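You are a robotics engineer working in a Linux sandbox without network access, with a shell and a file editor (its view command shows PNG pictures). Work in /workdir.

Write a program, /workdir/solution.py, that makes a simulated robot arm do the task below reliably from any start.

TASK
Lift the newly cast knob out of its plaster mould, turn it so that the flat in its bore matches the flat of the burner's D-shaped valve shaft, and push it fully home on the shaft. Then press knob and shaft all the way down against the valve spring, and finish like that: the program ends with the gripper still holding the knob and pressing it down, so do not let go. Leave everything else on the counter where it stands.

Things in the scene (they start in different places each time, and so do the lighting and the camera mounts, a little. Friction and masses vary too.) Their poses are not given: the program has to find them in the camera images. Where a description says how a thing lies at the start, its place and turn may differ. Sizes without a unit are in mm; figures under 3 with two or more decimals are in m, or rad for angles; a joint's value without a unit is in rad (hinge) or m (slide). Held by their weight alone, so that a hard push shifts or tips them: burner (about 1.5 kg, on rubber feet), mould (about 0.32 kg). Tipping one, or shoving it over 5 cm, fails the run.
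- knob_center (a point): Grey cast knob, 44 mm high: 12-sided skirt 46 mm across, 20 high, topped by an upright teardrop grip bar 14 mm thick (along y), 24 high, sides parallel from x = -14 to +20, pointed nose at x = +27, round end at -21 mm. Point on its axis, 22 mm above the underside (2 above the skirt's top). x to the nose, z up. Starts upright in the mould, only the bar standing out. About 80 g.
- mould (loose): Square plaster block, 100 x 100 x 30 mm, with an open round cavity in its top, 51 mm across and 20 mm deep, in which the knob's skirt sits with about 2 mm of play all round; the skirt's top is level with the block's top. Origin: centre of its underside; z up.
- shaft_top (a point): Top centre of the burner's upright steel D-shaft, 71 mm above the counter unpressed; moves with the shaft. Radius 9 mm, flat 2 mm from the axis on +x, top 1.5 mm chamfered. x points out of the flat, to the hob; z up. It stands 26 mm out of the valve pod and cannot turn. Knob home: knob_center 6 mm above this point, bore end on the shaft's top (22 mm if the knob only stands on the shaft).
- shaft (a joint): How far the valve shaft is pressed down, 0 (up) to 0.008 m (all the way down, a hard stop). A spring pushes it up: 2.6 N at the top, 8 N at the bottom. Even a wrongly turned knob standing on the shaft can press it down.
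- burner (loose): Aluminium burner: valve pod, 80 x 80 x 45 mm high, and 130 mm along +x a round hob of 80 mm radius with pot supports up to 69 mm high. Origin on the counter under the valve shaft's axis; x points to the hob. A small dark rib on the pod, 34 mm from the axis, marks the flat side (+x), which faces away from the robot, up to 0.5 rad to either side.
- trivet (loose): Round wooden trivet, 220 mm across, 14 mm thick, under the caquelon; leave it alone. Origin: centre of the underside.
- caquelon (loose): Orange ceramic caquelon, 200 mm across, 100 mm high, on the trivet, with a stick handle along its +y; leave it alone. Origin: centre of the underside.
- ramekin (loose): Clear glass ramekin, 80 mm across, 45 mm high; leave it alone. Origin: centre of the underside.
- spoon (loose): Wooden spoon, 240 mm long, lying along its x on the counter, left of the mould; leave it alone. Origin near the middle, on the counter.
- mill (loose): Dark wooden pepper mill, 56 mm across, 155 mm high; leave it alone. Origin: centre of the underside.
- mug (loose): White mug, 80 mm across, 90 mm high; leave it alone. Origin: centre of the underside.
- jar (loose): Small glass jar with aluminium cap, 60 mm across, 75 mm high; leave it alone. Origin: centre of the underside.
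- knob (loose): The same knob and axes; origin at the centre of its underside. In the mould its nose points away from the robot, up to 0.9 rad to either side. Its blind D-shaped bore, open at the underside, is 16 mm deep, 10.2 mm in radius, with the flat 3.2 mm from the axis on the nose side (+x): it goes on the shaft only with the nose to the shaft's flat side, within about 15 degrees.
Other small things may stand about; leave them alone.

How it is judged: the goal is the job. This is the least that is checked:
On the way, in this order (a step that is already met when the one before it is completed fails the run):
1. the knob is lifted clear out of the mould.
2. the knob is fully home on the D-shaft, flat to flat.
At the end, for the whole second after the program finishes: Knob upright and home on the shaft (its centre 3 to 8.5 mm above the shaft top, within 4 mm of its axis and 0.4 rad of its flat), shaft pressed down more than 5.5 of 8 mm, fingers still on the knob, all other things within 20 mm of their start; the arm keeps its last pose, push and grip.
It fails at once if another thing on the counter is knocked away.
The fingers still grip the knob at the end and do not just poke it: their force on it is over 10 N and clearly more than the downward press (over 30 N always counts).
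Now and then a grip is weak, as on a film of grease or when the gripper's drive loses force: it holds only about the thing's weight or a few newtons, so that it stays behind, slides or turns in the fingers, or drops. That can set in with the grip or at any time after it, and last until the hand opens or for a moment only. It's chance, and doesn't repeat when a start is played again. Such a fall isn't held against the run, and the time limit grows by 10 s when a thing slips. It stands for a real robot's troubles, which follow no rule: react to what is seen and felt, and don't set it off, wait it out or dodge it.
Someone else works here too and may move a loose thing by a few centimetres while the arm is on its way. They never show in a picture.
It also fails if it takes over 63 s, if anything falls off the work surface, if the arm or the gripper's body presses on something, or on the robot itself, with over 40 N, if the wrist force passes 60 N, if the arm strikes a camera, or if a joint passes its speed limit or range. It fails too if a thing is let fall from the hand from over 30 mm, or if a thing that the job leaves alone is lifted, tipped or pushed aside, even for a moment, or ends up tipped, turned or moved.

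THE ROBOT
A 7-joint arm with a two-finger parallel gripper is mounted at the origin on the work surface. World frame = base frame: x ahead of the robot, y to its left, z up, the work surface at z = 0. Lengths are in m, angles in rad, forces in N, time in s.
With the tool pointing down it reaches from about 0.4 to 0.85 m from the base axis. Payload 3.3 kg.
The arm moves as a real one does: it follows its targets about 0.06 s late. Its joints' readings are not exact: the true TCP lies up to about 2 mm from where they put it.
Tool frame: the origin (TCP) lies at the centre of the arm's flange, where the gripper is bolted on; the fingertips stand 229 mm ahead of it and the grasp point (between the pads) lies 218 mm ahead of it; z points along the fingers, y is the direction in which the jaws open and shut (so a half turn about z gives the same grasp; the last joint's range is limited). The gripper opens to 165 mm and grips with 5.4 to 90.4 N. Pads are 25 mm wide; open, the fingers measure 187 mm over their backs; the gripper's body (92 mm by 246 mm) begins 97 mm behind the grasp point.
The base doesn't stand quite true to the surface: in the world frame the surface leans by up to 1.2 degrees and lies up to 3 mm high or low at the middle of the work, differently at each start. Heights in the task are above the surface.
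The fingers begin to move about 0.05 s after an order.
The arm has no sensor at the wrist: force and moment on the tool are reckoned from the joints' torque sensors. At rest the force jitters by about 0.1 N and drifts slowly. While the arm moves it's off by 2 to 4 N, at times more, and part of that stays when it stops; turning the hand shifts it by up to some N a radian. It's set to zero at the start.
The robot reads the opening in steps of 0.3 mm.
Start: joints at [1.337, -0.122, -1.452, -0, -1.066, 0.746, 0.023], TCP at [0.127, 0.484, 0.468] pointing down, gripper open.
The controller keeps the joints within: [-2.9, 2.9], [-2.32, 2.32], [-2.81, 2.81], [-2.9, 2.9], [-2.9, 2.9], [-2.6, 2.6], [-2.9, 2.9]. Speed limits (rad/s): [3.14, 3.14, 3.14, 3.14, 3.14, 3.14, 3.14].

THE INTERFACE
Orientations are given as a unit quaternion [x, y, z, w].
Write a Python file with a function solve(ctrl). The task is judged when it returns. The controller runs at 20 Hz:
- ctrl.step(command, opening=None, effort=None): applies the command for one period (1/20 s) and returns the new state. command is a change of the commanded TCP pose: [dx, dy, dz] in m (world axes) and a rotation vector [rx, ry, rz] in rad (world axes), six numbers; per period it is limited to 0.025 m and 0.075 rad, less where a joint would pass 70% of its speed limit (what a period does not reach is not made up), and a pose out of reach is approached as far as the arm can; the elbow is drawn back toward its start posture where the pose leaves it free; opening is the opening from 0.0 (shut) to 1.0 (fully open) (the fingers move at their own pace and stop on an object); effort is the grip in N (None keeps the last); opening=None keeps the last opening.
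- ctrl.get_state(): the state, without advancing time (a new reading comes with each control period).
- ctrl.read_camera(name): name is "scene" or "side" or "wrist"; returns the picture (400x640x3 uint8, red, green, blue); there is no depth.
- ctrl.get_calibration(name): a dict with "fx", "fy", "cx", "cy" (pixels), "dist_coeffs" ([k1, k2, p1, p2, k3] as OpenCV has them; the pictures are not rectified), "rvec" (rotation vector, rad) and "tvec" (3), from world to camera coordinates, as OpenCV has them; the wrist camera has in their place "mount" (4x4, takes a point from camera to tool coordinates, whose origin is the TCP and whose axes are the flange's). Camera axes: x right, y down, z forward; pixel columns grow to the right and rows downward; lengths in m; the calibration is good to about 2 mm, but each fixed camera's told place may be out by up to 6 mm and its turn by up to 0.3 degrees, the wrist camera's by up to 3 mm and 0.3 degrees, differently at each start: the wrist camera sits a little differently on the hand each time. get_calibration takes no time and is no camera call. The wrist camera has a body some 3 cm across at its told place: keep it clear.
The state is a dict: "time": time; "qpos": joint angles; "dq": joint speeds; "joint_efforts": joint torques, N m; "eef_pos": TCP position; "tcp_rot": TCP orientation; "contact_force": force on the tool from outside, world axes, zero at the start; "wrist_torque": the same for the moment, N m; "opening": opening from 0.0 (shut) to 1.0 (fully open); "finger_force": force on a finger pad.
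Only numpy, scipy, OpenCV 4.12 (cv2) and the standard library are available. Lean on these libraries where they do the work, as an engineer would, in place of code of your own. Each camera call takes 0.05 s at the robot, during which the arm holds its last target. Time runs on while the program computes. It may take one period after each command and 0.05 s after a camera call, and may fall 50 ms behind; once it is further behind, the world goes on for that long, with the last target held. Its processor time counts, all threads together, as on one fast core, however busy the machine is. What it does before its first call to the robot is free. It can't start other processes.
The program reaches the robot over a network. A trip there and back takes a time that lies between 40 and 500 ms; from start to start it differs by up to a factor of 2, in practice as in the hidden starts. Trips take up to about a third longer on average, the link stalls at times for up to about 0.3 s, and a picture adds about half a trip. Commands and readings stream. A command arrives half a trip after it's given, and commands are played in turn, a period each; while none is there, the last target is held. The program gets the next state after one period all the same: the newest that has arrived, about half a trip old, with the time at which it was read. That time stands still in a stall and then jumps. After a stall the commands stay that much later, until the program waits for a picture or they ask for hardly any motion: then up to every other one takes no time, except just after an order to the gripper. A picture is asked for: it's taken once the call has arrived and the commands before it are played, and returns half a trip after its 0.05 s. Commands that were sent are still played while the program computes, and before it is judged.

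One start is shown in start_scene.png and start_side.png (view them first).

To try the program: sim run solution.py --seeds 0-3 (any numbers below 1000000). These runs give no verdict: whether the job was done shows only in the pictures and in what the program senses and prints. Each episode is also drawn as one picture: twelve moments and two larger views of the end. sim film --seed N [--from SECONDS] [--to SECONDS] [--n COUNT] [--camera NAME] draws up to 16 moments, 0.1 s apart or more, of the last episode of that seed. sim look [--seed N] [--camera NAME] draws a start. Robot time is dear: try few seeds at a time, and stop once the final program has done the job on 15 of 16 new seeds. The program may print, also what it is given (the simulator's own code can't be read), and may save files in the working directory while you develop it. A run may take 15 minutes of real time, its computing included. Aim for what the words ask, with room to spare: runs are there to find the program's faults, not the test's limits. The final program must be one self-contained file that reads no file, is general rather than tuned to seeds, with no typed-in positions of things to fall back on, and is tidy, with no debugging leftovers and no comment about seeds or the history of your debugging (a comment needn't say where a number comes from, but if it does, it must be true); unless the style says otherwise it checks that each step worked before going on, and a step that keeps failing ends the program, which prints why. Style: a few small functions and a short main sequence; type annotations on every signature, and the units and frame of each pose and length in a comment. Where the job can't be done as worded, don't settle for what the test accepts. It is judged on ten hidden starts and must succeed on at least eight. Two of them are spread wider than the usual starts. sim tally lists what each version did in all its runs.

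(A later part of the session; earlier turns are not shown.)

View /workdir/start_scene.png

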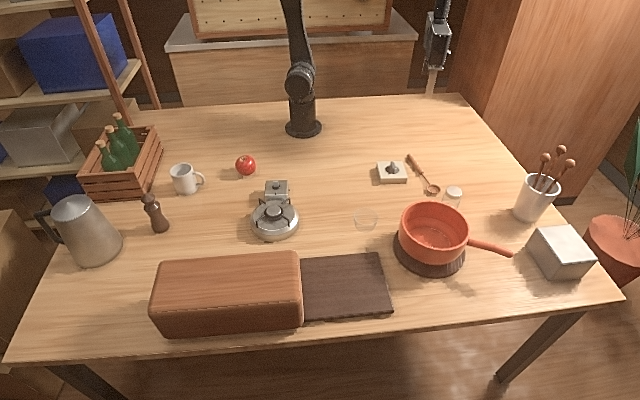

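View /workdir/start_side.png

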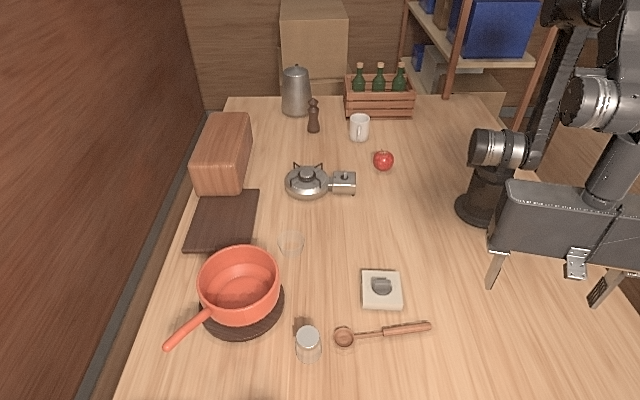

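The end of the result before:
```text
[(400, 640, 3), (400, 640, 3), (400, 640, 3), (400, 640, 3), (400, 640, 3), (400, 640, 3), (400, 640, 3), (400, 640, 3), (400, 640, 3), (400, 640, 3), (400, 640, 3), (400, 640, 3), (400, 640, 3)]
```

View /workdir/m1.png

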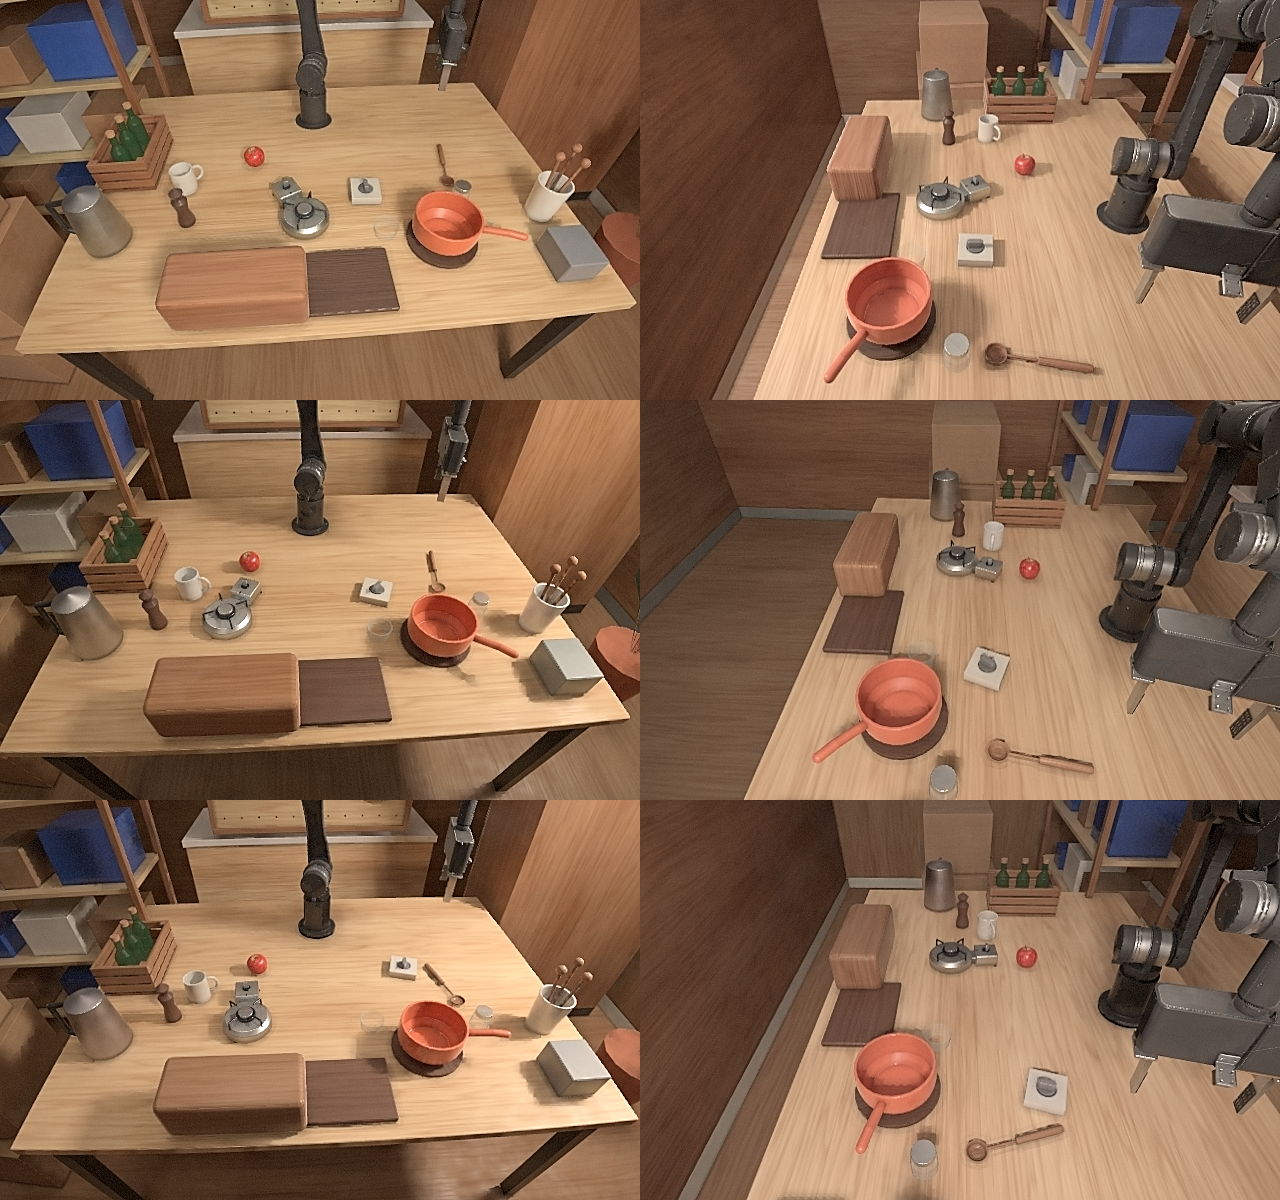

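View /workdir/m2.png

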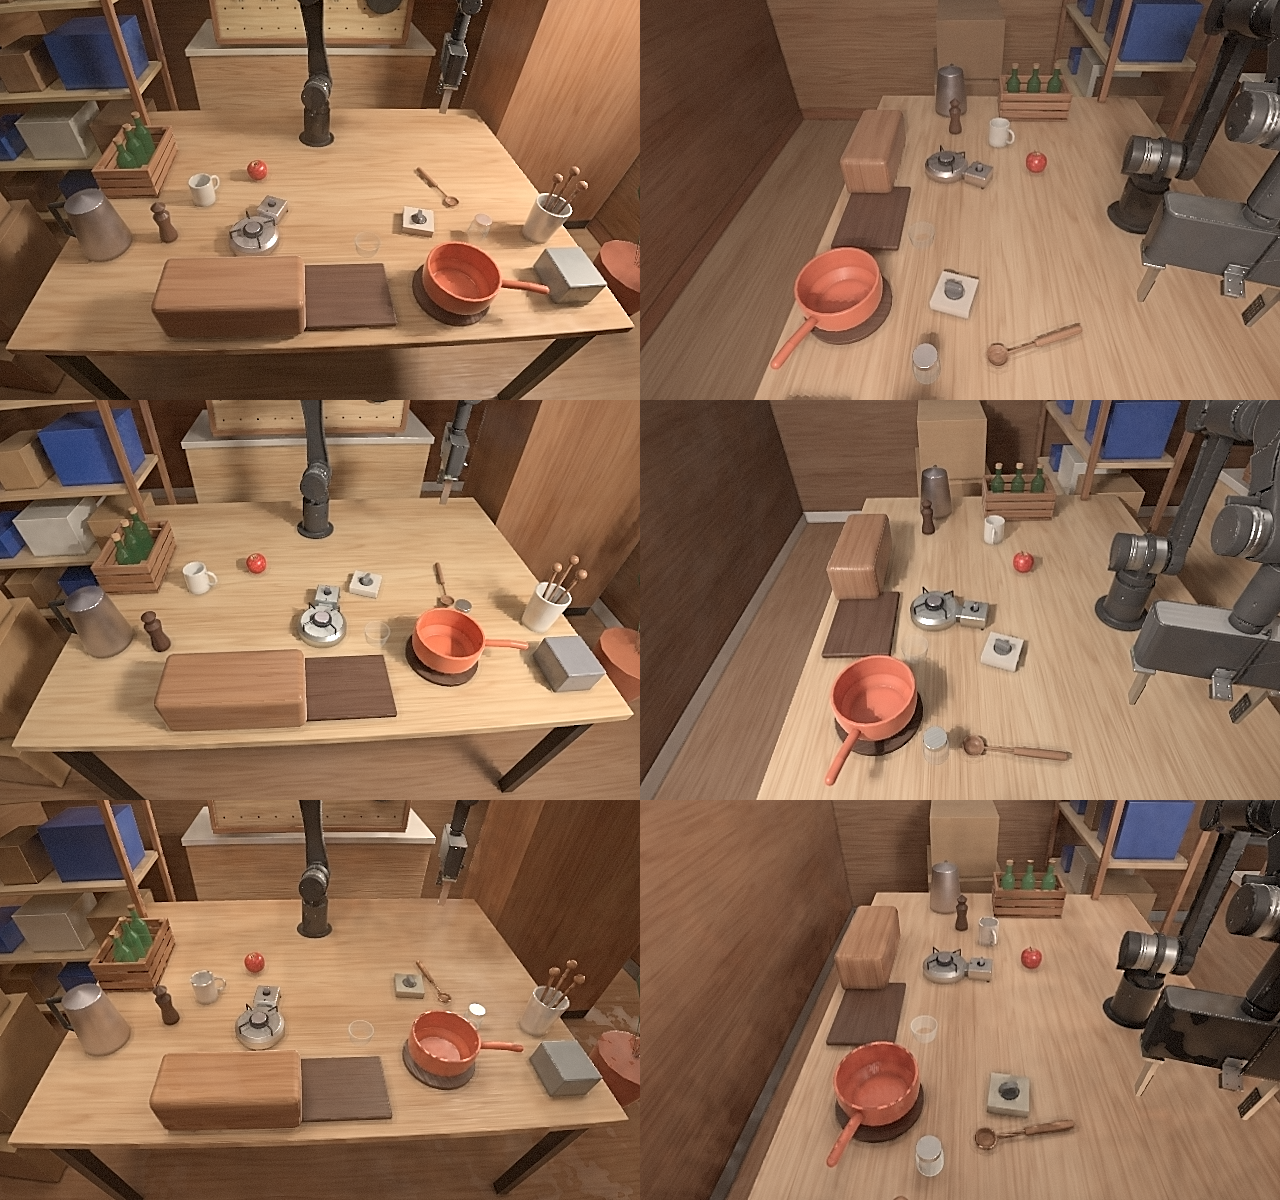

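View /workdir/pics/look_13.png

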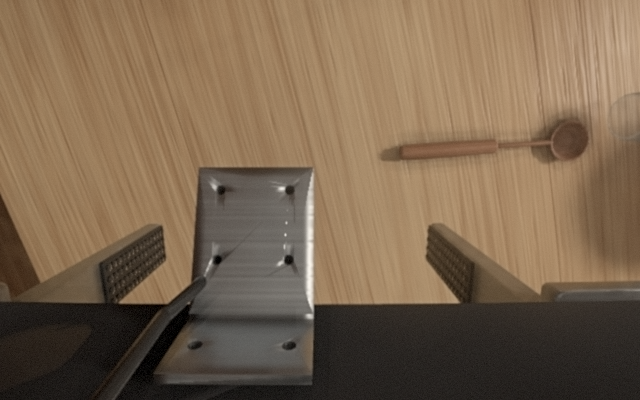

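```bash
cd /workdir; mkdir -p d; cat > p0.py <<'E'
import numpy as np, pickle, time
def solve(ctrl):
    np.set_printoptions(precision=4,suppress=True)
    print(ctrl.get_state())
    C={n:ctrl.get_calibration(n) for n in ('scene','side','wrist')}
    print(C)
    I={}
    for n in C:
        I[n]=ctrl.read_camera(n); print(ctrl.get_state()['time'])
    pickle.dump((C,I,ctrl.get_state()),open('d/p0.pkl','wb'))
    for i in range(20):
        s=ctrl.step([0.01 if i<8 else 0,0,0,0,0,0],opening=0.3); print(s['time'],s['eef_pos'],s['opening'],s['contact_force'])
E
sim run p0.py --seeds 1
```

```text
seed 1: ran (3.63 s)
  peaks (forces smoothed over 0.04 s; joint_speed as a share of its limit): {'wrist_N': 6.15, 'joint_speed': 0.14}
  printed:
    {'time': 0.0, 'qpos': array([ 1.339 , -0.1201, -1.452 ,  0.0019, -1.0671,  0.7483,  0.0219]), 'dq': array([-0.0004,  0.    ,  0.0009,  0.0007,  0.0015,  0.0014,  0.0005]), 'joint_efforts': array([ -0.4315, -22.1662,  30.8903,  -1.2988,   2.5329,   0.0184,
             0.0076]), 'eef_pos': array([0.1256, 0.4838, 0.4664]), 'tcp_rot': array([-0.6121,  0.7907, -0.0011, -0.0028]), 'contact_force': array([0., 0., 0.]), 'wrist_torque': array([ 0.0037, -0.0085,  0.0025]), 'finger_force': 0.0, 'opening': 1.0000726216412492}
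    {'scene': {'fx': 348.75860813563224, 'fy': 348.75860813563224, 'cx': 315.31262171459224, 'cy': 202.63963158513488, 'dist_coeffs': array([-0.064,  0.   ,  0.   ,  0.   ,  0.   ]), 'rvec': array([ 1.8293,  1.6989, -0.7068]), 'tvec': array([-0.0099, -0.3745,  1.5559])}, 'side': {'fx': 367.5494009835879, 'fy': 367.5494009835879, 'cx': 314.38964083309446, 'cy': 194.09241143741576, 'dist_coeffs': array([-0.0149,  0.    ,  0.    ,  0.    ,  0.    ]), 'rvec': array([ 0.0036,  2.8339, -1.3141]), 'tvec': array([0.5431, 0.0787, 1.1908])}, 'wrist': {'fx': 345.78806414761226, 'fy': 345.78806414761226, 'cx': 318.42306287301113, 'cy': 202.33049068557733, 'dist_coeffs': array([-0.0344,  0.    ,  0.    ,  0.    ,  0.    ]), 'mount': array([[ 0.0004,  0.9759,  0.2182, -0.0714],
           [-1.    ,  0.0005, -0.0006, -0.0136],
           [-0.0007, -0.2182,  0.9759,  0.0195],
           [ 0.    ,  0.    ,  0.    ,  1.    ]])}}
    0.2667
    0.6583
    1.0417
    1.0667 [0.1256 0.4838 0.4664] 1.0000726216412492 [-0.1648  0.124  -0.0163]
    1.1167 [0.1256 0.4838 0.4664] 1.0000726216412492 [-0.134   0.1316  0.0098]
    1.225 [0.1256 0.4838 0.4664] 1.0000726216412492 [-0.2837  0.0308  0.0026]
    1.275 [0.1256 0.4838 0.4664] 1.0000726216412492 [-0.2327  0.1254  0.118 ]
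    1.325 [0.1257 0.4838 0.4664] 1.0000726216412492 [-2.2228  0.4905 -0.6069]
    1.3917 [0.1329 0.4837 0.4671] 0.9744734931009442 [-1.0584  0.1638  1.6697]
    1.4167 [0.1378 0.4837 0.4672] 0.9454611474219318 [-0.3062  1.6525 -0.7421]
    1.4417 [0.1428 0.4837 0.4673] 0.9130355846042121 [ 0.3394  0.0285 -0.8856]
    1.4917 [0.153  0.4836 0.4673] 0.8396514161220044 [0.5919 0.6245 0.7981]
    1.5917 [0.172  0.4835 0.4674] 0.6809368191721134 [ 1.0917  1.8721 -1.6291]
    1.6417 [0.1807 0.4833 0.4674] 0.6024328249818447 [-0.4698  1.9866  0.9226]
    1.6917 [0.1892 0.4834 0.4674] 0.5222222222222223 [0.9209 0.6591 0.5577]
    1.7167 [0.1936 0.4836 0.4674] 0.48126361655773425 [-3.7943  1.8962 -0.1579]
    1.7667 [0.2038 0.4835 0.4673] 0.4010530137981119 [-0.0114  1.1788 -1.4021]
    1.8417 [0.2095 0.483  0.4673] 0.32254901960784316 [ 1.4111  0.3433 -0.9169]
    1.8917 [0.208  0.4834 0.4674] 0.30718954248366015 [0.7815 0.5077 0.4549]
    1.9333 [0.2066 0.4836 0.4673] 0.3037763253449528 [-0.4134  2.0389  0.1494]
    1.9833 [0.2064 0.4834 0.4673] 0.30036310820624545 [1.3769 1.203  1.2603]
    2.0333 [0.2064 0.4835 0.4673] 0.30036310820624545 [2.0412 2.3581 1.322 ]
    2.0833 [0.2063 0.4835 0.4673] 0.30036310820624545 [1.2007 1.9546 0.1685]
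seed 1 drawn, picture: /workdir/pics/film_1_1.png
1 run
```

```bash
cd /workdir; cat > t0.py <<'E'
import numpy as np,pickle,cv2
C,I,s=pickle.load(open('d/p0.pkl','rb'))
def back(c,uv,z):
    K=np.array([[c['fx'],0,c['cx']],[0,c['fy'],c['cy']],[0,0,1]])
    n=cv2.undistortPoints(np.array([[uv]],float),K,c['dist_coeffs'])[0,0]
    R=cv2.Rodrigues(c['rvec'])[0];o=-R.T@c['tvec'];d=R.T@[*n,1]
    return o+d*(z-o[2])/d[2],o
print(back(C['scene'],(366,187),.03),back(C['side'],(336,247),.03))
print(back(C['scene'],(287,181),.07),back(C['side'],(336,179),.07))
print(back(C['scene'],(304,210),.05),back(C['side'],(300,197),.05))
cv2.imwrite('m1.png',np.vstack([cv2.resize(I['scene'][140:260,230:430,::-1],None,fx=5,fy=5,interpolation=cv2.INTER_CUBIC),cv2.resize(I['side'][160:280,230:430,::-1],None,fx=5,fy=5,interpolation=cv2.INTER_CUBIC)]))
E
python3 t0.py
```

View /workdir/m1.png

```text
(array([0.49092392, 0.15195868, 0.03      ]), array([ 1.35202217, -0.06822389,  0.85352407])) (array([0.48348485, 0.1511676 , 0.03      ]), array([0.56389224, 0.85276491, 0.82095543]))
(array([ 0.48167233, -0.11651046,  0.07      ]), array([ 1.35202217, -0.06822389,  0.85352407])) (array([ 0.47123142, -0.11299   ,  0.07      ]), array([0.56389224, 0.85276491, 0.82095543]))
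(array([ 0.60021269, -0.06565364,  0.05      ]), array([ 1.35202217, -0.06822389,  0.85352407])) (array([ 0.58982413, -0.04336952,  0.05      ]), array([0.56389224, 0.85276491, 0.82095543]))
```

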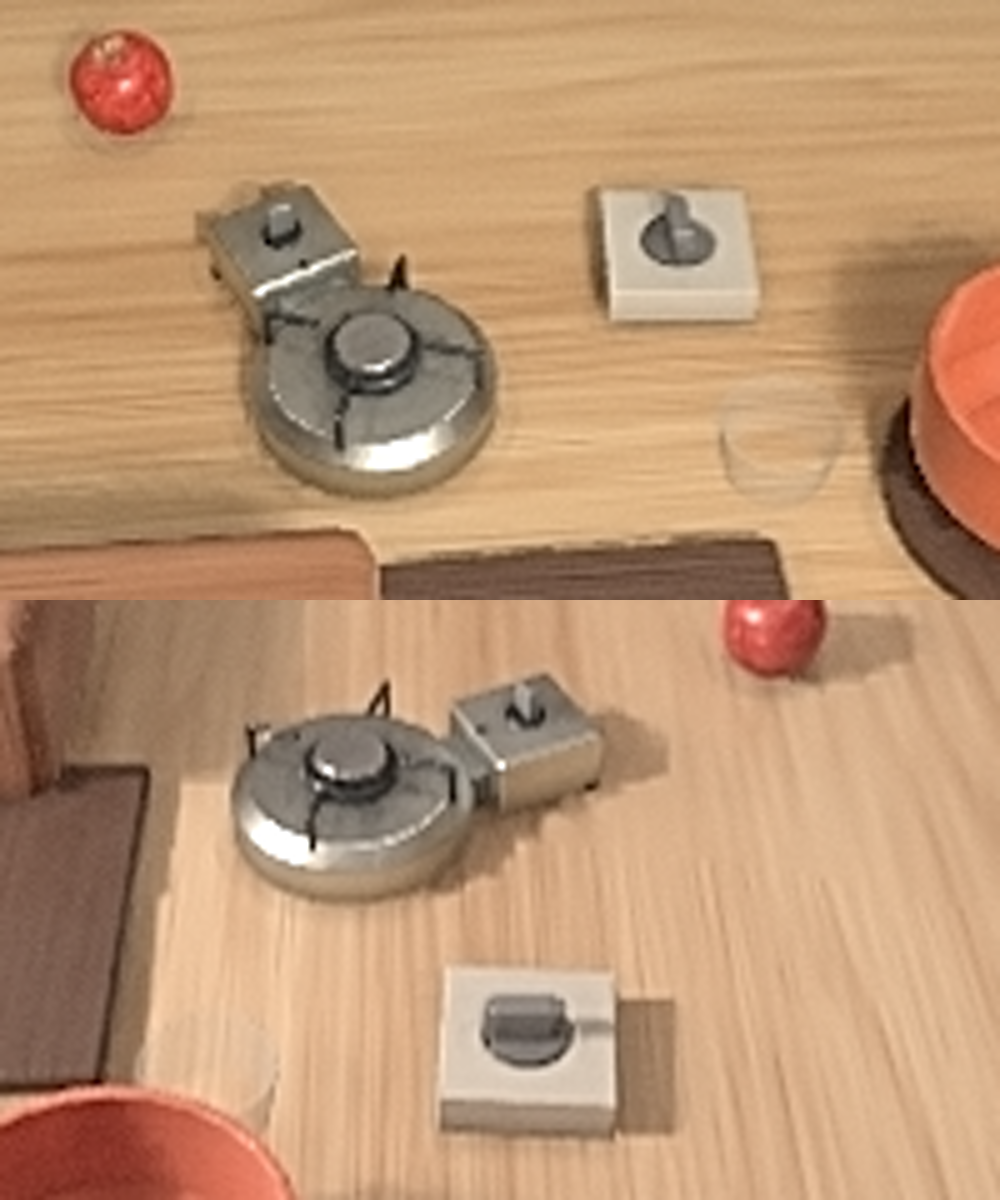

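```bash
cd /workdir; cat > p1.py <<'E'
import numpy as np, pickle
from scipy.spatial.transform import Rotation as Rot
np.set_printoptions(precision=4,suppress=True,linewidth=160)
def down(yaw):
    c,s=np.cos(yaw),np.sin(yaw)
    return Rot.from_matrix(np.array([[-c,-s,0],[-s,c,0],[0,0,-1]]))
class A:
    def __init__(s,c):
        s.c=c;st=c.get_state();s.p=st['eef_pos'].copy();s.r=Rot.from_quat(st['tcp_rot']);s.log=[];s.pics=[]
    def step(s,d,**k):
        st=s.c.step(d,**k);s.log.append((s.p.copy(),st));return st
    def move(s,p,yaw,v=0.3,**k):
        p=np.array(p)+[0,0,.229];r=down(yaw);dp=p-s.p;dr=(r*s.r.inv()).as_rotvec()
        n=int(np.ceil(max(np.linalg.norm(dp)/v*1.5,np.linalg.norm(dr)/1.1*1.5,np.sqrt(6*np.linalg.norm(dp)/1.5),.1)*20))
        u=np.linspace(0,1,n+1);u=np.diff(3*u*u-2*u**3)
        for w in u: s.p=s.p+dp*w; s.step(np.r_[dp*w,dr*w],**k)
        s.r=r
    def wait(s,n,**k):
        for i in range(n): st=s.step(np.zeros(6),**k)
    def pic(s,n='wrist'):
        s.wait(5);im=s.c.read_camera(n);st=s.c.get_state();s.pics.append((n,im,st))
        print(len(s.pics)-1,round(st['time'],2),'err mm',(st['eef_pos']-s.p)*1e3,(Rot.from_quat(st['tcp_rot'])*s.r.inv()).as_rotvec(),st['qpos'].round(2),st['contact_force'],st['opening'],st['finger_force'])
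def solve(ctrl):
    a=A(ctrl);C={n:ctrl.get_calibration(n) for n in ('scene','side','wrist')}
    m=np.array([.487,.1515,0]);b=np.array([.477,-.115,0])
    a.move(m+[-.11,0,.2],0,opening=.27);a.pic()
    a.move(m+[-.11,0,.075],0);a.pic()
    a.move(m+[-.04,.08,.075],0);a.pic()
    a.move(m+[0,.0,.075],0);a.pic()
    a.move(b+[-.11,-.04,.2],.4);a.pic()
    a.move(b+[-.10,-.04,.10],.4);a.pic()
    a.move(b+[-.07,.06,.10],.4);a.pic()
    a.move(b+[-.07,-.02,.10],.4);a.pic()
    a.move(b+[-.0,.0,.10],.4,opening=.085);a.wait(10);a.pic()
    a.move(b+[-.0,.0,.10],.4,opening=.6);a.wait(15);a.pic()
    a.move(m+[0,.0,.10],0,opening=.27);a.move(m+[0,.0,.045],0,v=.1);a.pic()
    a.wait(20,opening=0,effort=50);a.pic()
    a.move(m+[0,.0,.11],0,v=.1);a.pic();a.pic('side');a.pic('scene')
    pickle.dump((C,a.pics,a.log),open('d/p1.pkl','wb'))
E
sim run p1.py --seeds 1; python3 -c "
import pickle,cv2,numpy as np
C,P,L=pickle.load(open('d/p1.pkl','rb'))
I=[p[1][:,:,::-1] for p in P]+[P[0][1]*0]
cv2.imwrite('m1.png',np.vstack([np.hstack(I[2*k:2*k+2]) for k in range(4)]))
cv2.imwrite('m2.png',np.vstack([np.hstack(I[2*k:2*k+2]) for k in range(4,8)]))
"
```

View /workdir/m1.png

View /workdir/m2.png

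```text
seed 1: ran (24.99 s)
  peaks (forces smoothed over 0.04 s; joint_speed as a share of its limit): {'wrist_N': 5.82, 'joint_speed': 0.34}
  printed:
    0 2.62 err mm [0.9081 0.4386 1.2431] [-0.0018 -0.0053 -0.002 ] [ 0.41 -0.36 -1.71 -0.   -1.15  0.64  0.41] [-5.5439  3.3555 -1.2507] 0.2696441539578795 0.0
    1 4.03 err mm [1.6629 0.0386 1.5558] [-0.0015 -0.0066 -0.003 ] [ 0.41 -0.34 -1.93 -0.   -1.06  0.47  0.41] [-5.9419  2.8022 -1.3913] 0.2696441539578795 0.0
    2 5.35 err mm [ 1.0291 -0.4491  0.9148] [-0.0026 -0.0031 -0.0034] [ 0.5  -0.08 -1.73 -0.   -0.96  0.53  0.5 ] [-4.1737  2.6436  1.1091] 0.2696441539578795 0.0
    3 6.55 err mm [0.9771 0.7379 1.3356] [-0.0015 -0.0057 -0.002 ] [ 0.33 -0.06 -1.71 -0.   -0.96  0.53  0.33] [-3.3187  3.2162 -0.298 ] 0.2696441539578795 0.0
    4 9.03 err mm [ 0.7862 -0.4992  1.4964] [ 0.0008 -0.0059 -0.0039] [-0.37 -0.38 -1.72  0.   -1.15  0.64 -0.77] [-3.5032  0.7707 -0.5227] 0.2696441539578795 0.0
    5 10.36 err mm [ 1.4965 -0.0634  0.9555] [ 0.0015 -0.0054 -0.0034] [-0.36 -0.34 -1.89  0.   -1.08  0.51 -0.76] [-1.9835 -0.019   0.6706] 0.2696441539578795 0.0
    6 11.61 err mm [1.2432 0.5005 1.0966] [ 0.0007 -0.0059 -0.0018] [-0.11 -0.34 -1.89  0.   -1.08  0.51 -0.5 ] [-1.9469  0.3181 -0.2049] 0.2696441539578795 0.0
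    7 12.82 err mm [ 1.1617 -0.8383  1.2036] [ 0.0007 -0.0053 -0.0055] [-0.3  -0.29 -1.85  0.   -1.06  0.52 -0.69] [-3.9862  1.7716  1.1178] 0.2696441539578795 0.0
    8 14.52 err mm [ 1.1005 -1.1899  1.0777] [ 0.0007 -0.0053 -0.0056] [-0.22 -0.13 -1.72  0.   -0.99  0.55 -0.61] [-3.0615  1.7258 -0.3716] 0.08533042846768338 0.0
    9 16.08 err mm [ 1.369  -0.1927  1.2765] [ 0.0006 -0.0059 -0.0035] [-0.21 -0.13 -1.72  0.   -0.99  0.55 -0.61] [-3.7732  0.6156 -0.2286] 0.6007262164124909 0.0
    10 18.88 err mm [ 1.397  -0.3093  1.0191] [-0.0019 -0.0055 -0.0037] [ 0.32 -0.04 -1.75 -0.   -0.93  0.49  0.33] [-3.0124  0.2431 -0.3578] 0.2696441539578795 0.0
    11 20.57 err mm [ 1.4397 -0.3929  1.0085] [-0.0019 -0.0056 -0.0035] [ 0.32 -0.04 -1.75 -0.   -0.93  0.49  0.33] [-3.089  -1.4152 -0.6628] 0.08191721132897604 49.94418561458588
    12 22.28 err mm [ 1.3137 -0.1201  1.4687] [-0.0016 -0.0058 -0.0033] [ 0.33 -0.08 -1.66 -0.   -0.98  0.58  0.33] [-5.0118  1.1341 -1.4765] 0.0836238198983297 19.260302782058716
    13 22.93 err mm [ 1.2919 -0.1241  1.493 ] [-0.0016 -0.0058 -0.0033] [ 0.33 -0.08 -1.66 -0.   -0.98  0.57  0.33] [-4.6732  1.7112 -1.0383] 0.0836238198983297 19.260216057300568
    14 23.57 err mm [ 1.2559 -0.1341  1.4335] [-0.0016 -0.0057 -0.0034] [ 0.33 -0.08 -1.66 -0.   -0.98  0.57  0.33] [-4.4089  2.4381 -0.7489] 0.0836238198983297 19.260452091693878
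seed 1 drawn, picture: /workdir/pics/film_2_1.png
1 run
```

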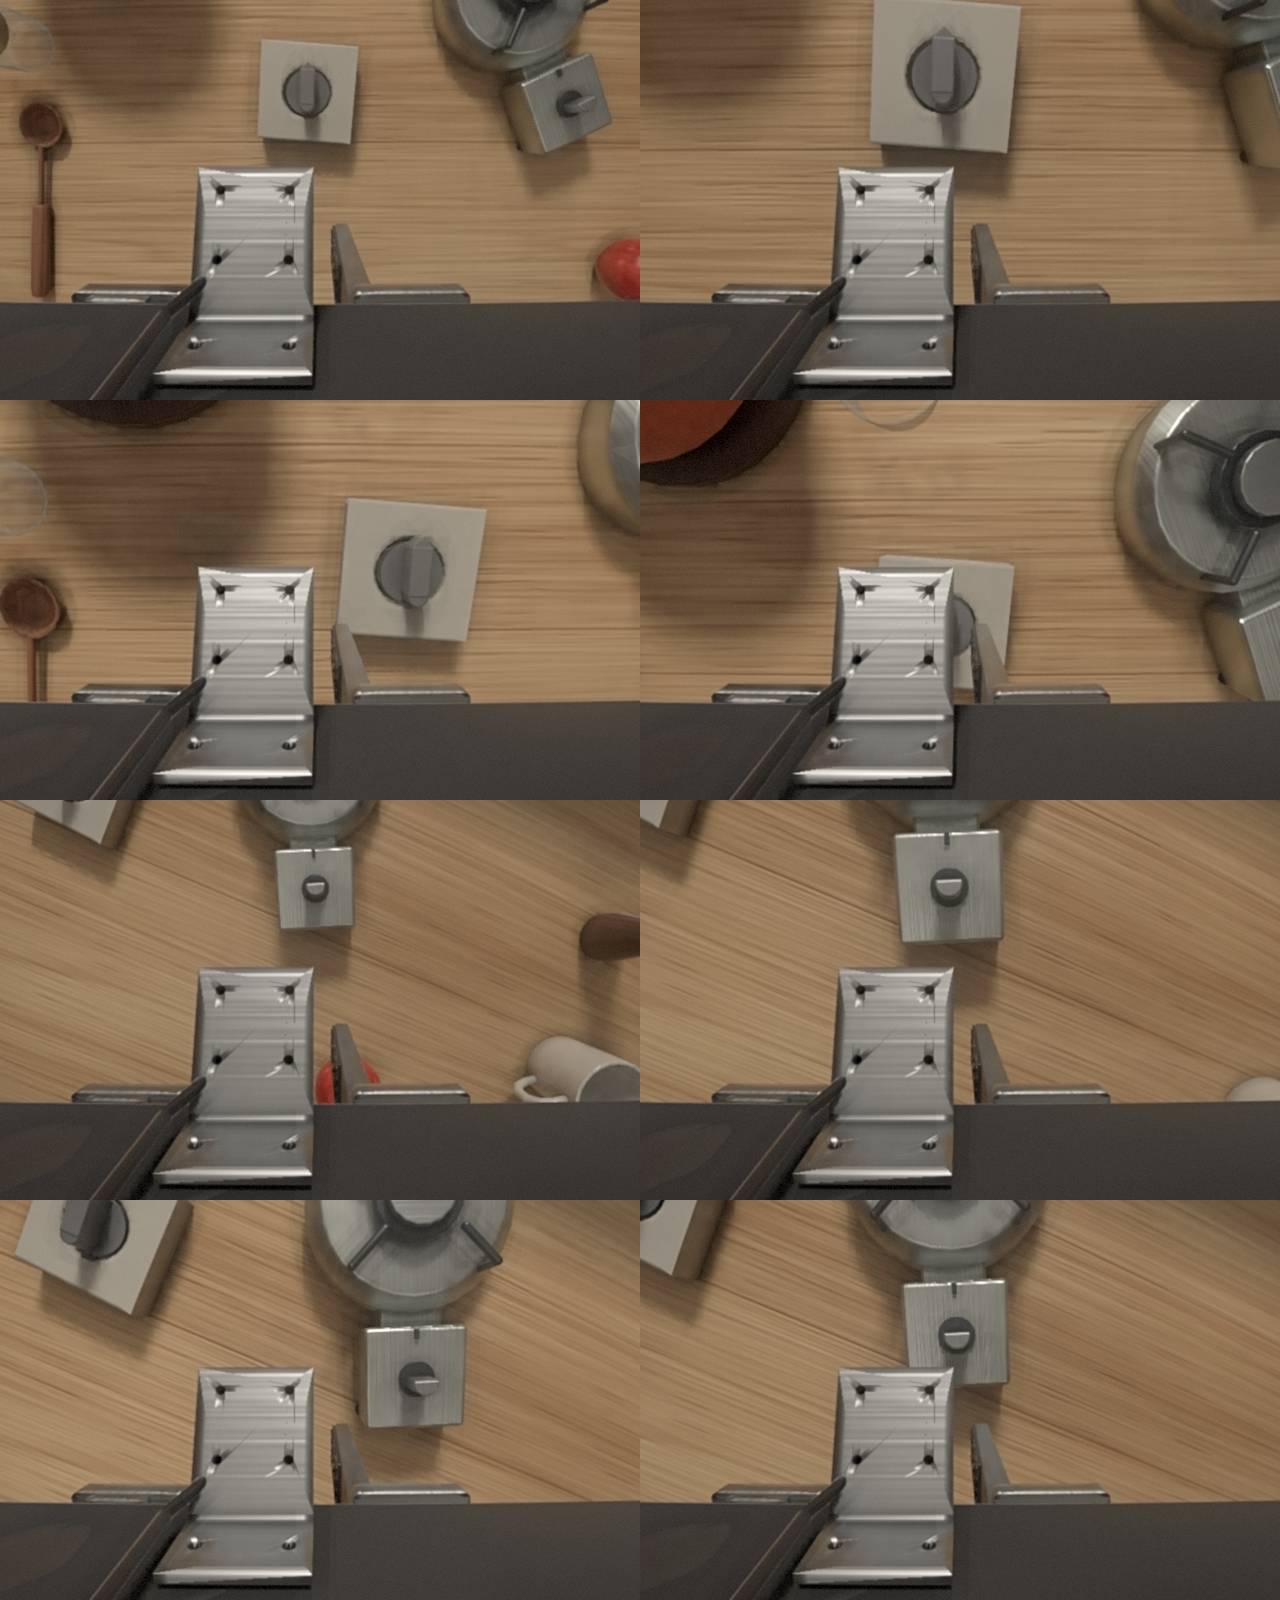

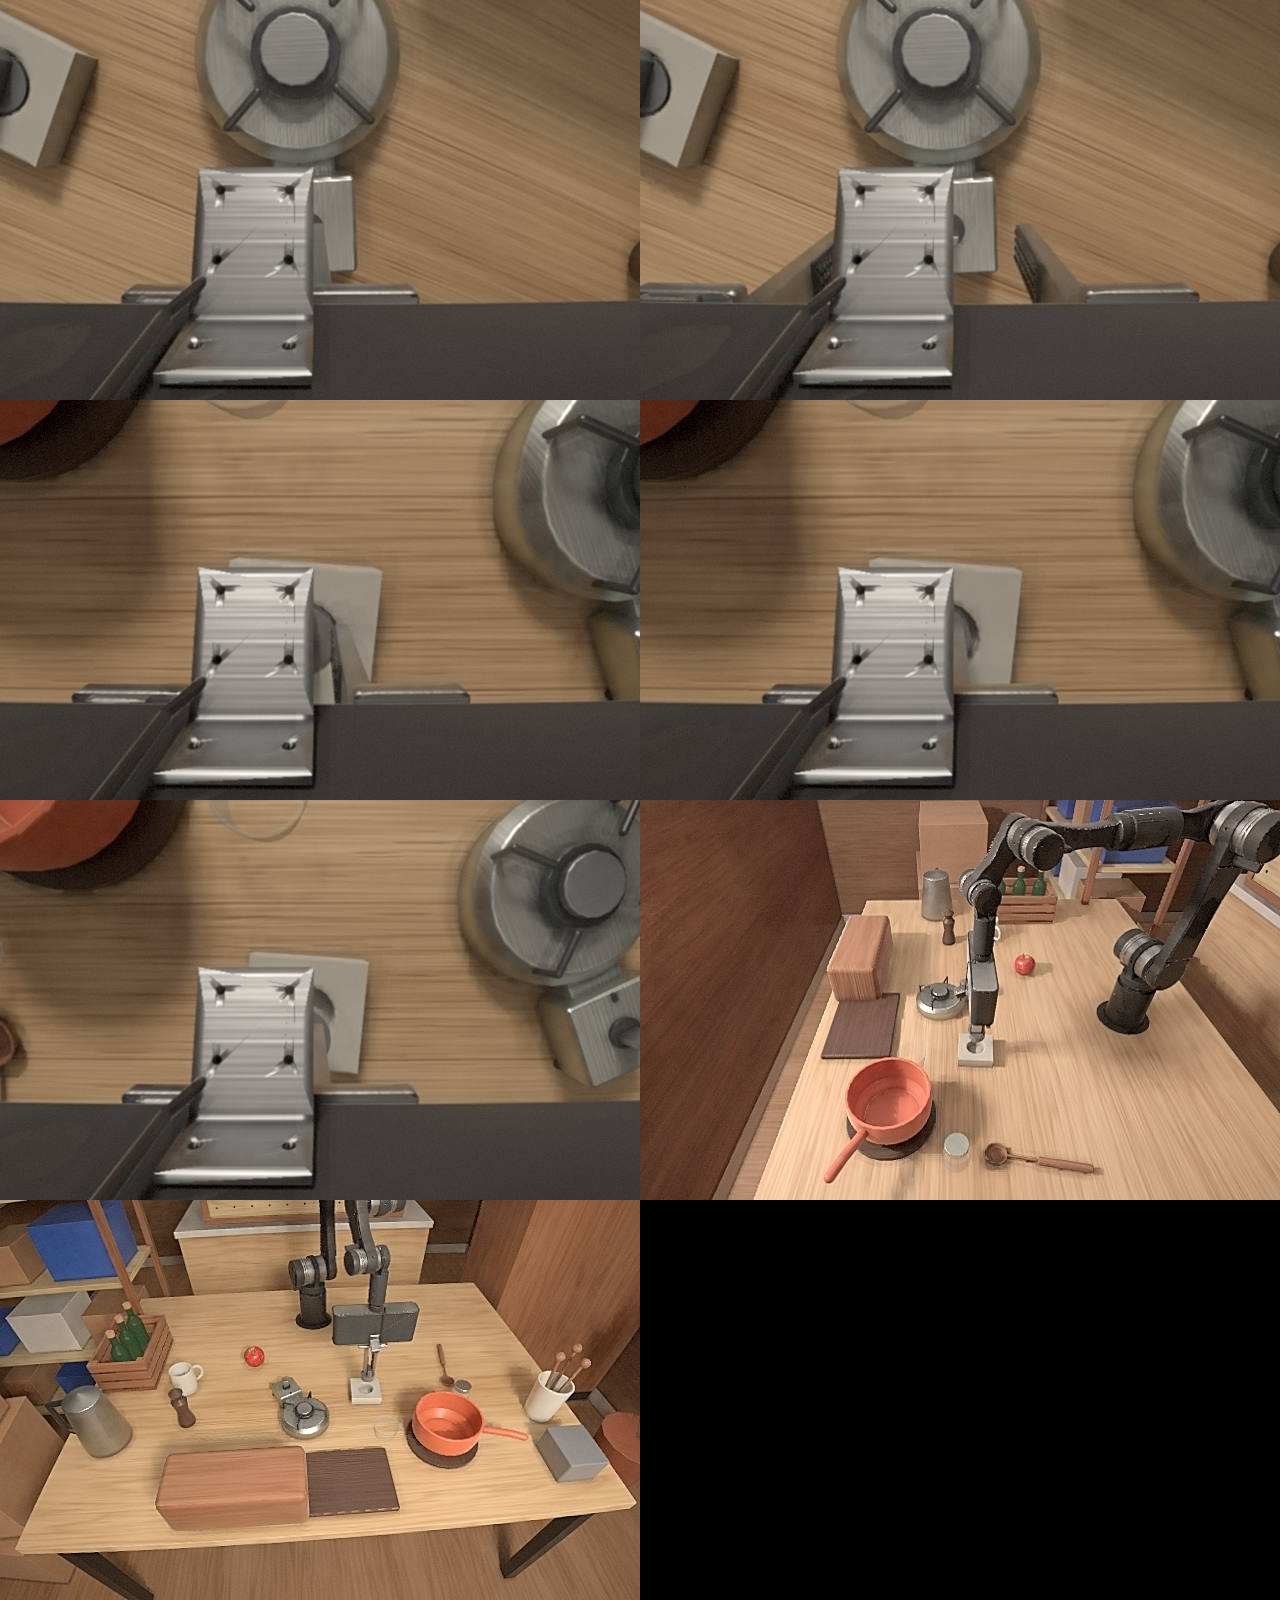

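```bash
cd /workdir; python3 -c "
import pickle,cv2,numpy as np
np.set_printoptions(precision=4,suppress=True,linewidth=160)
C,P,L=pickle.load(open('d/p1.pkl','rb'))
for p,s in L[-75:]: print(round(s['time'],2),p,s['eef_pos'],s['contact_force'].round(1),round(s['opening']*165,1),round(s['finger_force'],1))
def z(i,x,y,w=160,k=4): return cv2.resize(P[i][1][y:y+w,x:x+w,::-1],None,fx=k,fy=k,interpolation=cv2.INTER_CUBIC)
cv2.imwrite('m1.png',np.vstack([np.hstack([z(1,225,0),z(2,330,90)]),np.hstack([z(5,230,5),z(6,340,90)]),np.hstack([z(11,270,170,80,8),z(12,270,170,80,8)])]))
"
```

View /workdir/m1.png

```text
17.81 [0.487  0.1515 0.3039] [0.4877 0.1529 0.3305] [-4.9  2.5  1.2] 44.5 0.0
17.88 [0.487  0.1515 0.2991] [0.4884 0.1529 0.329 ] [-3.7  1.7  1.5] 44.5 0.0
17.93 [0.487  0.1515 0.2943] [0.4887 0.1527 0.3261] [-4.7  1.2  1.2] 44.5 0.0
17.98 [0.487  0.1515 0.2897] [0.4887 0.1524 0.3222] [-5.5  1.4  0.4] 44.5 0.0
18.02 [0.487  0.1515 0.2855] [0.4887 0.1522 0.3184] [-5.1  1.3  0.6] 44.5 0.0
18.05 [0.487  0.1515 0.2817] [0.4886 0.152  0.3151] [-3.7  0.9 -0.4] 44.5 0.0
18.1 [0.487  0.1515 0.2785] [0.4886 0.1518 0.31  ] [-2.5  0.2  0.5] 44.5 0.0
18.18 [0.487  0.1515 0.2761] [0.4884 0.1515 0.3034] [-4.2  0.1  1.2] 44.5 0.0
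18.24 [0.487  0.1515 0.2745] [0.4885 0.1514 0.2973] [-2.9  0.8  0.6] 44.5 0.0
18.29 [0.487  0.1515 0.274 ] [0.4885 0.1513 0.2925] [-3.   0.3 -1. ] 44.5 0.0
18.3 [0.487  0.1515 0.274 ] [0.4884 0.1513 0.2917] [-3.1  0.5  0.2] 44.5 0.0
18.34 [0.487  0.1515 0.274 ] [0.4884 0.1512 0.2879] [-4.6  1.7  1.7] 44.5 0.0
18.39 [0.487  0.1515 0.274 ] [0.4883 0.1512 0.2839] [-4.3  1.6  1.1] 44.5 0.0
18.48 [0.487  0.1515 0.274 ] [0.4883 0.1512 0.2782] [-4.5  1.2 -0.3] 44.5 0.0
18.54 [0.487  0.1515 0.274 ] [0.4883 0.1511 0.276 ] [-4.4  1.5 -0.5] 44.5 0.0
18.93 [0.487  0.1515 0.274 ] [0.4884 0.1512 0.275 ] [-3.2 -0.  -0.1] 44.5 0.0
19.02 [0.487  0.1515 0.274 ] [0.4884 0.1512 0.275 ] [-3.3 -0.2 -0.1] 44.5 0.0
19.1 [0.487  0.1515 0.274 ] [0.4884 0.1512 0.275 ] [-3.  -0.1 -0.4] 44.5 0.0
19.15 [0.487  0.1515 0.274 ] [0.4884 0.1512 0.275 ] [-3.  -0.4 -0.2] 44.5 0.0
19.21 [0.487  0.1515 0.274 ] [0.4884 0.1512 0.275 ] [-3.1 -0.3 -0.2] 44.5 0.0
19.25 [0.487  0.1515 0.274 ] [0.4884 0.1512 0.275 ] [-3.  -0.5  0.3] 42.5 0.0
19.3 [0.487  0.1515 0.274 ] [0.4884 0.1512 0.275 ] [-3.  -0.4 -0.2] 33.8 0.0
19.35 [0.487  0.1515 0.274 ] [0.4884 0.1512 0.275 ] [-2.7  0.1 -0.2] 22.2 0.6
19.4 [0.487  0.1515 0.274 ] [0.4885 0.1511 0.275 ] [-1.9 -1.2  0.4] 13.5 50.0
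19.43 [0.487  0.1515 0.274 ] [0.4885 0.1511 0.275 ] [-2.8 -1.   0.1] 13.5 49.9
19.47 [0.487  0.1515 0.274 ] [0.4885 0.1511 0.275 ] [-2.7 -1.3 -0.2] 13.5 49.9
19.52 [0.487  0.1515 0.274 ] [0.4885 0.1511 0.275 ] [-2.7 -1.3 -0.2] 13.5 49.9
19.6 [0.487  0.1515 0.274 ] [0.4885 0.1511 0.275 ] [-2.7 -1.2 -0.1] 13.5 49.9
19.65 [0.487  0.1515 0.274 ] [0.4885 0.1511 0.275 ] [-2.6 -1.2 -0.3] 13.5 49.9
19.7 [0.487  0.1515 0.274 ] [0.4884 0.1511 0.275 ] [-2.7 -1.3 -0.2] 13.5 49.9
19.73 [0.487  0.1515 0.274 ] [0.4884 0.1511 0.275 ] [-2.9 -1.1 -0.4] 13.5 49.9
19.77 [0.487  0.1515 0.274 ] [0.4885 0.1511 0.275 ] [-2.9 -1.3 -0.5] 13.5 49.9
19.85 [0.487  0.1515 0.274 ] [0.4884 0.1511 0.275 ] [-2.8 -1.3 -0.2] 13.5 49.9
19.9 [0.487  0.1515 0.274 ] [0.4884 0.1511 0.275 ] [-2.9 -1.2 -0.5] 13.5 49.9
19.95 [0.487  0.1515 0.274 ] [0.4885 0.1511 0.275 ] [-2.9 -1.3 -0.2] 13.5 49.9
20.0 [0.487  0.1515 0.274 ] [0.4884 0.1511 0.275 ] [-2.8 -1.1 -0.4] 13.5 49.9
20.04 [0.487  0.1515 0.274 ] [0.4884 0.1511 0.275 ] [-3.  -1.5 -0.1] 13.5 49.9
20.09 [0.487  0.1515 0.274 ] [0.4884 0.1511 0.275 ] [-2.7 -1.3 -0.5] 13.5 49.9
20.15 [0.487  0.1515 0.274 ] [0.4884 0.1511 0.275 ] [-3.  -1.5 -0.5] 13.5 49.9
20.19 [0.487  0.1515 0.274 ] [0.4884 0.1511 0.275 ] [-3.1 -1.4 -0.3] 13.5 49.9
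20.57 [0.487  0.1515 0.2745] [0.4884 0.1511 0.275 ] [-3.1 -1.4 -0.7] 13.5 49.9
20.62 [0.487  0.1515 0.2758] [0.4885 0.1511 0.2751] [-3.  -1.6 -0.7] 13.5 49.9
20.75 [0.487  0.1515 0.2779] [0.4884 0.1511 0.275 ] [-3.2 -1.9 -0.5] 13.8 30.7
20.78 [0.487  0.1515 0.2808] [0.4884 0.1511 0.275 ] [-3.1 -2.  -0.4] 13.8 21.6
20.83 [0.487  0.1515 0.2842] [0.4884 0.1511 0.275 ] [-3.1 -2.1 -0.4] 13.8 19.5
20.9 [0.487  0.1515 0.288 ] [0.4884 0.1511 0.275 ] [-2.8 -2.  -0.4] 13.8 19.3
20.95 [0.487  0.1515 0.2923] [0.4884 0.1511 0.2751] [-2.9 -1.6 -1.9] 13.8 19.3
20.98 [0.487  0.1515 0.2969] [0.4882 0.1511 0.2752] [-2.2 -1.3 -1.8] 13.8 19.3
21.02 [0.487  0.1515 0.3016] [0.4879 0.151  0.2765] [-3.6 -0.8 -2. ] 13.8 19.3
21.1 [0.487  0.1515 0.3065] [0.4878 0.151  0.2805] [-3.6 -0.5 -2.8] 13.8 19.3
21.14 [0.487  0.1515 0.3114] [0.4879 0.1511 0.2835] [-3.8  0.5 -4.5] 13.8 19.3
21.19 [0.487  0.1515 0.3161] [0.4881 0.1513 0.2877] [-1.9  1.5 -2.1] 13.8 19.3
21.24 [0.487  0.1515 0.3207] [0.4882 0.1514 0.2923] [-4.7  2.4 -1.4] 13.8 19.3
21.28 [0.487  0.1515 0.325 ] [0.4883 0.1514 0.2963] [-4.2  2.4 -1.9] 13.8 19.3
21.33 [0.487  0.1515 0.3288] [0.4883 0.1514 0.3013] [-5.1  1.7 -1.7] 13.8 19.3
21.37 [0.487  0.1515 0.3322] [0.4884 0.1514 0.3046] [-4.7  1.1 -0.9] 13.8 19.3
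21.42 [0.487  0.1515 0.3351] [0.4884 0.1514 0.3096] [-3.9  1.9 -0.7] 13.8 19.3
21.48 [0.487  0.1515 0.3372] [0.4884 0.1514 0.3154] [-5.5  1.4 -0.3] 13.8 19.3
21.54 [0.487  0.1515 0.3385] [0.4884 0.1514 0.3216] [-2.6  1.7 -1.2] 13.8 19.3
21.59 [0.487  0.1515 0.339 ] [0.4884 0.1514 0.326 ] [-2.7  0.3 -1.4] 13.8 19.3
21.64 [0.487  0.1515 0.339 ] [0.4884 0.1514 0.3299] [-5.2  1.2 -0.6] 13.8 19.3
21.69 [0.487  0.1515 0.339 ] [0.4884 0.1514 0.3333] [-5.5  1.  -1. ] 13.8 19.3
21.73 [0.487  0.1515 0.339 ] [0.4884 0.1514 0.3358] [-3.8  1.7 -0.7] 13.8 19.3
21.78 [0.487  0.1515 0.339 ] [0.4884 0.1514 0.3381] [-1.6  2.3 -1.1] 13.8 19.3
21.84 [0.487  0.1515 0.339 ] [0.4884 0.1514 0.3399] [-3.7  3.1  0.5] 13.8 19.3
22.33 [0.487  0.1515 0.339 ] [0.4883 0.1514 0.3405] [-5.   1.4 -1.4] 13.8 19.3
22.38 [0.487  0.1515 0.339 ] [0.4883 0.1514 0.3405] [-5.1  1.2 -1.3] 13.8 19.3
22.42 [0.487  0.1515 0.339 ] [0.4883 0.1514 0.3405] [-5.1  1.5 -1.3] 13.8 19.3
22.47 [0.487  0.1515 0.339 ] [0.4883 0.1514 0.3405] [-5.1  1.5 -1.2] 13.8 19.3
22.48 [0.487  0.1515 0.339 ] [0.4883 0.1514 0.3405] [-4.8  1.6 -1.4] 13.8 19.3
22.98 [0.487  0.1515 0.339 ] [0.4883 0.1513 0.3405] [-4.9  1.6 -1.2] 13.8 19.3
23.02 [0.487  0.1515 0.339 ] [0.4883 0.1514 0.3405] [-5.1  1.7 -0.8] 13.8 19.3
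23.06 [0.487  0.1515 0.339 ] [0.4883 0.1514 0.3405] [-5.   1.9 -0.9] 13.8 19.3
23.11 [0.487  0.1515 0.339 ] [0.4883 0.1514 0.3404] [-4.9  1.9 -0.7] 13.8 19.3
23.18 [0.487  0.1515 0.339 ] [0.4883 0.1514 0.3405] [-5.   1.8 -0.9] 13.8 19.3
```

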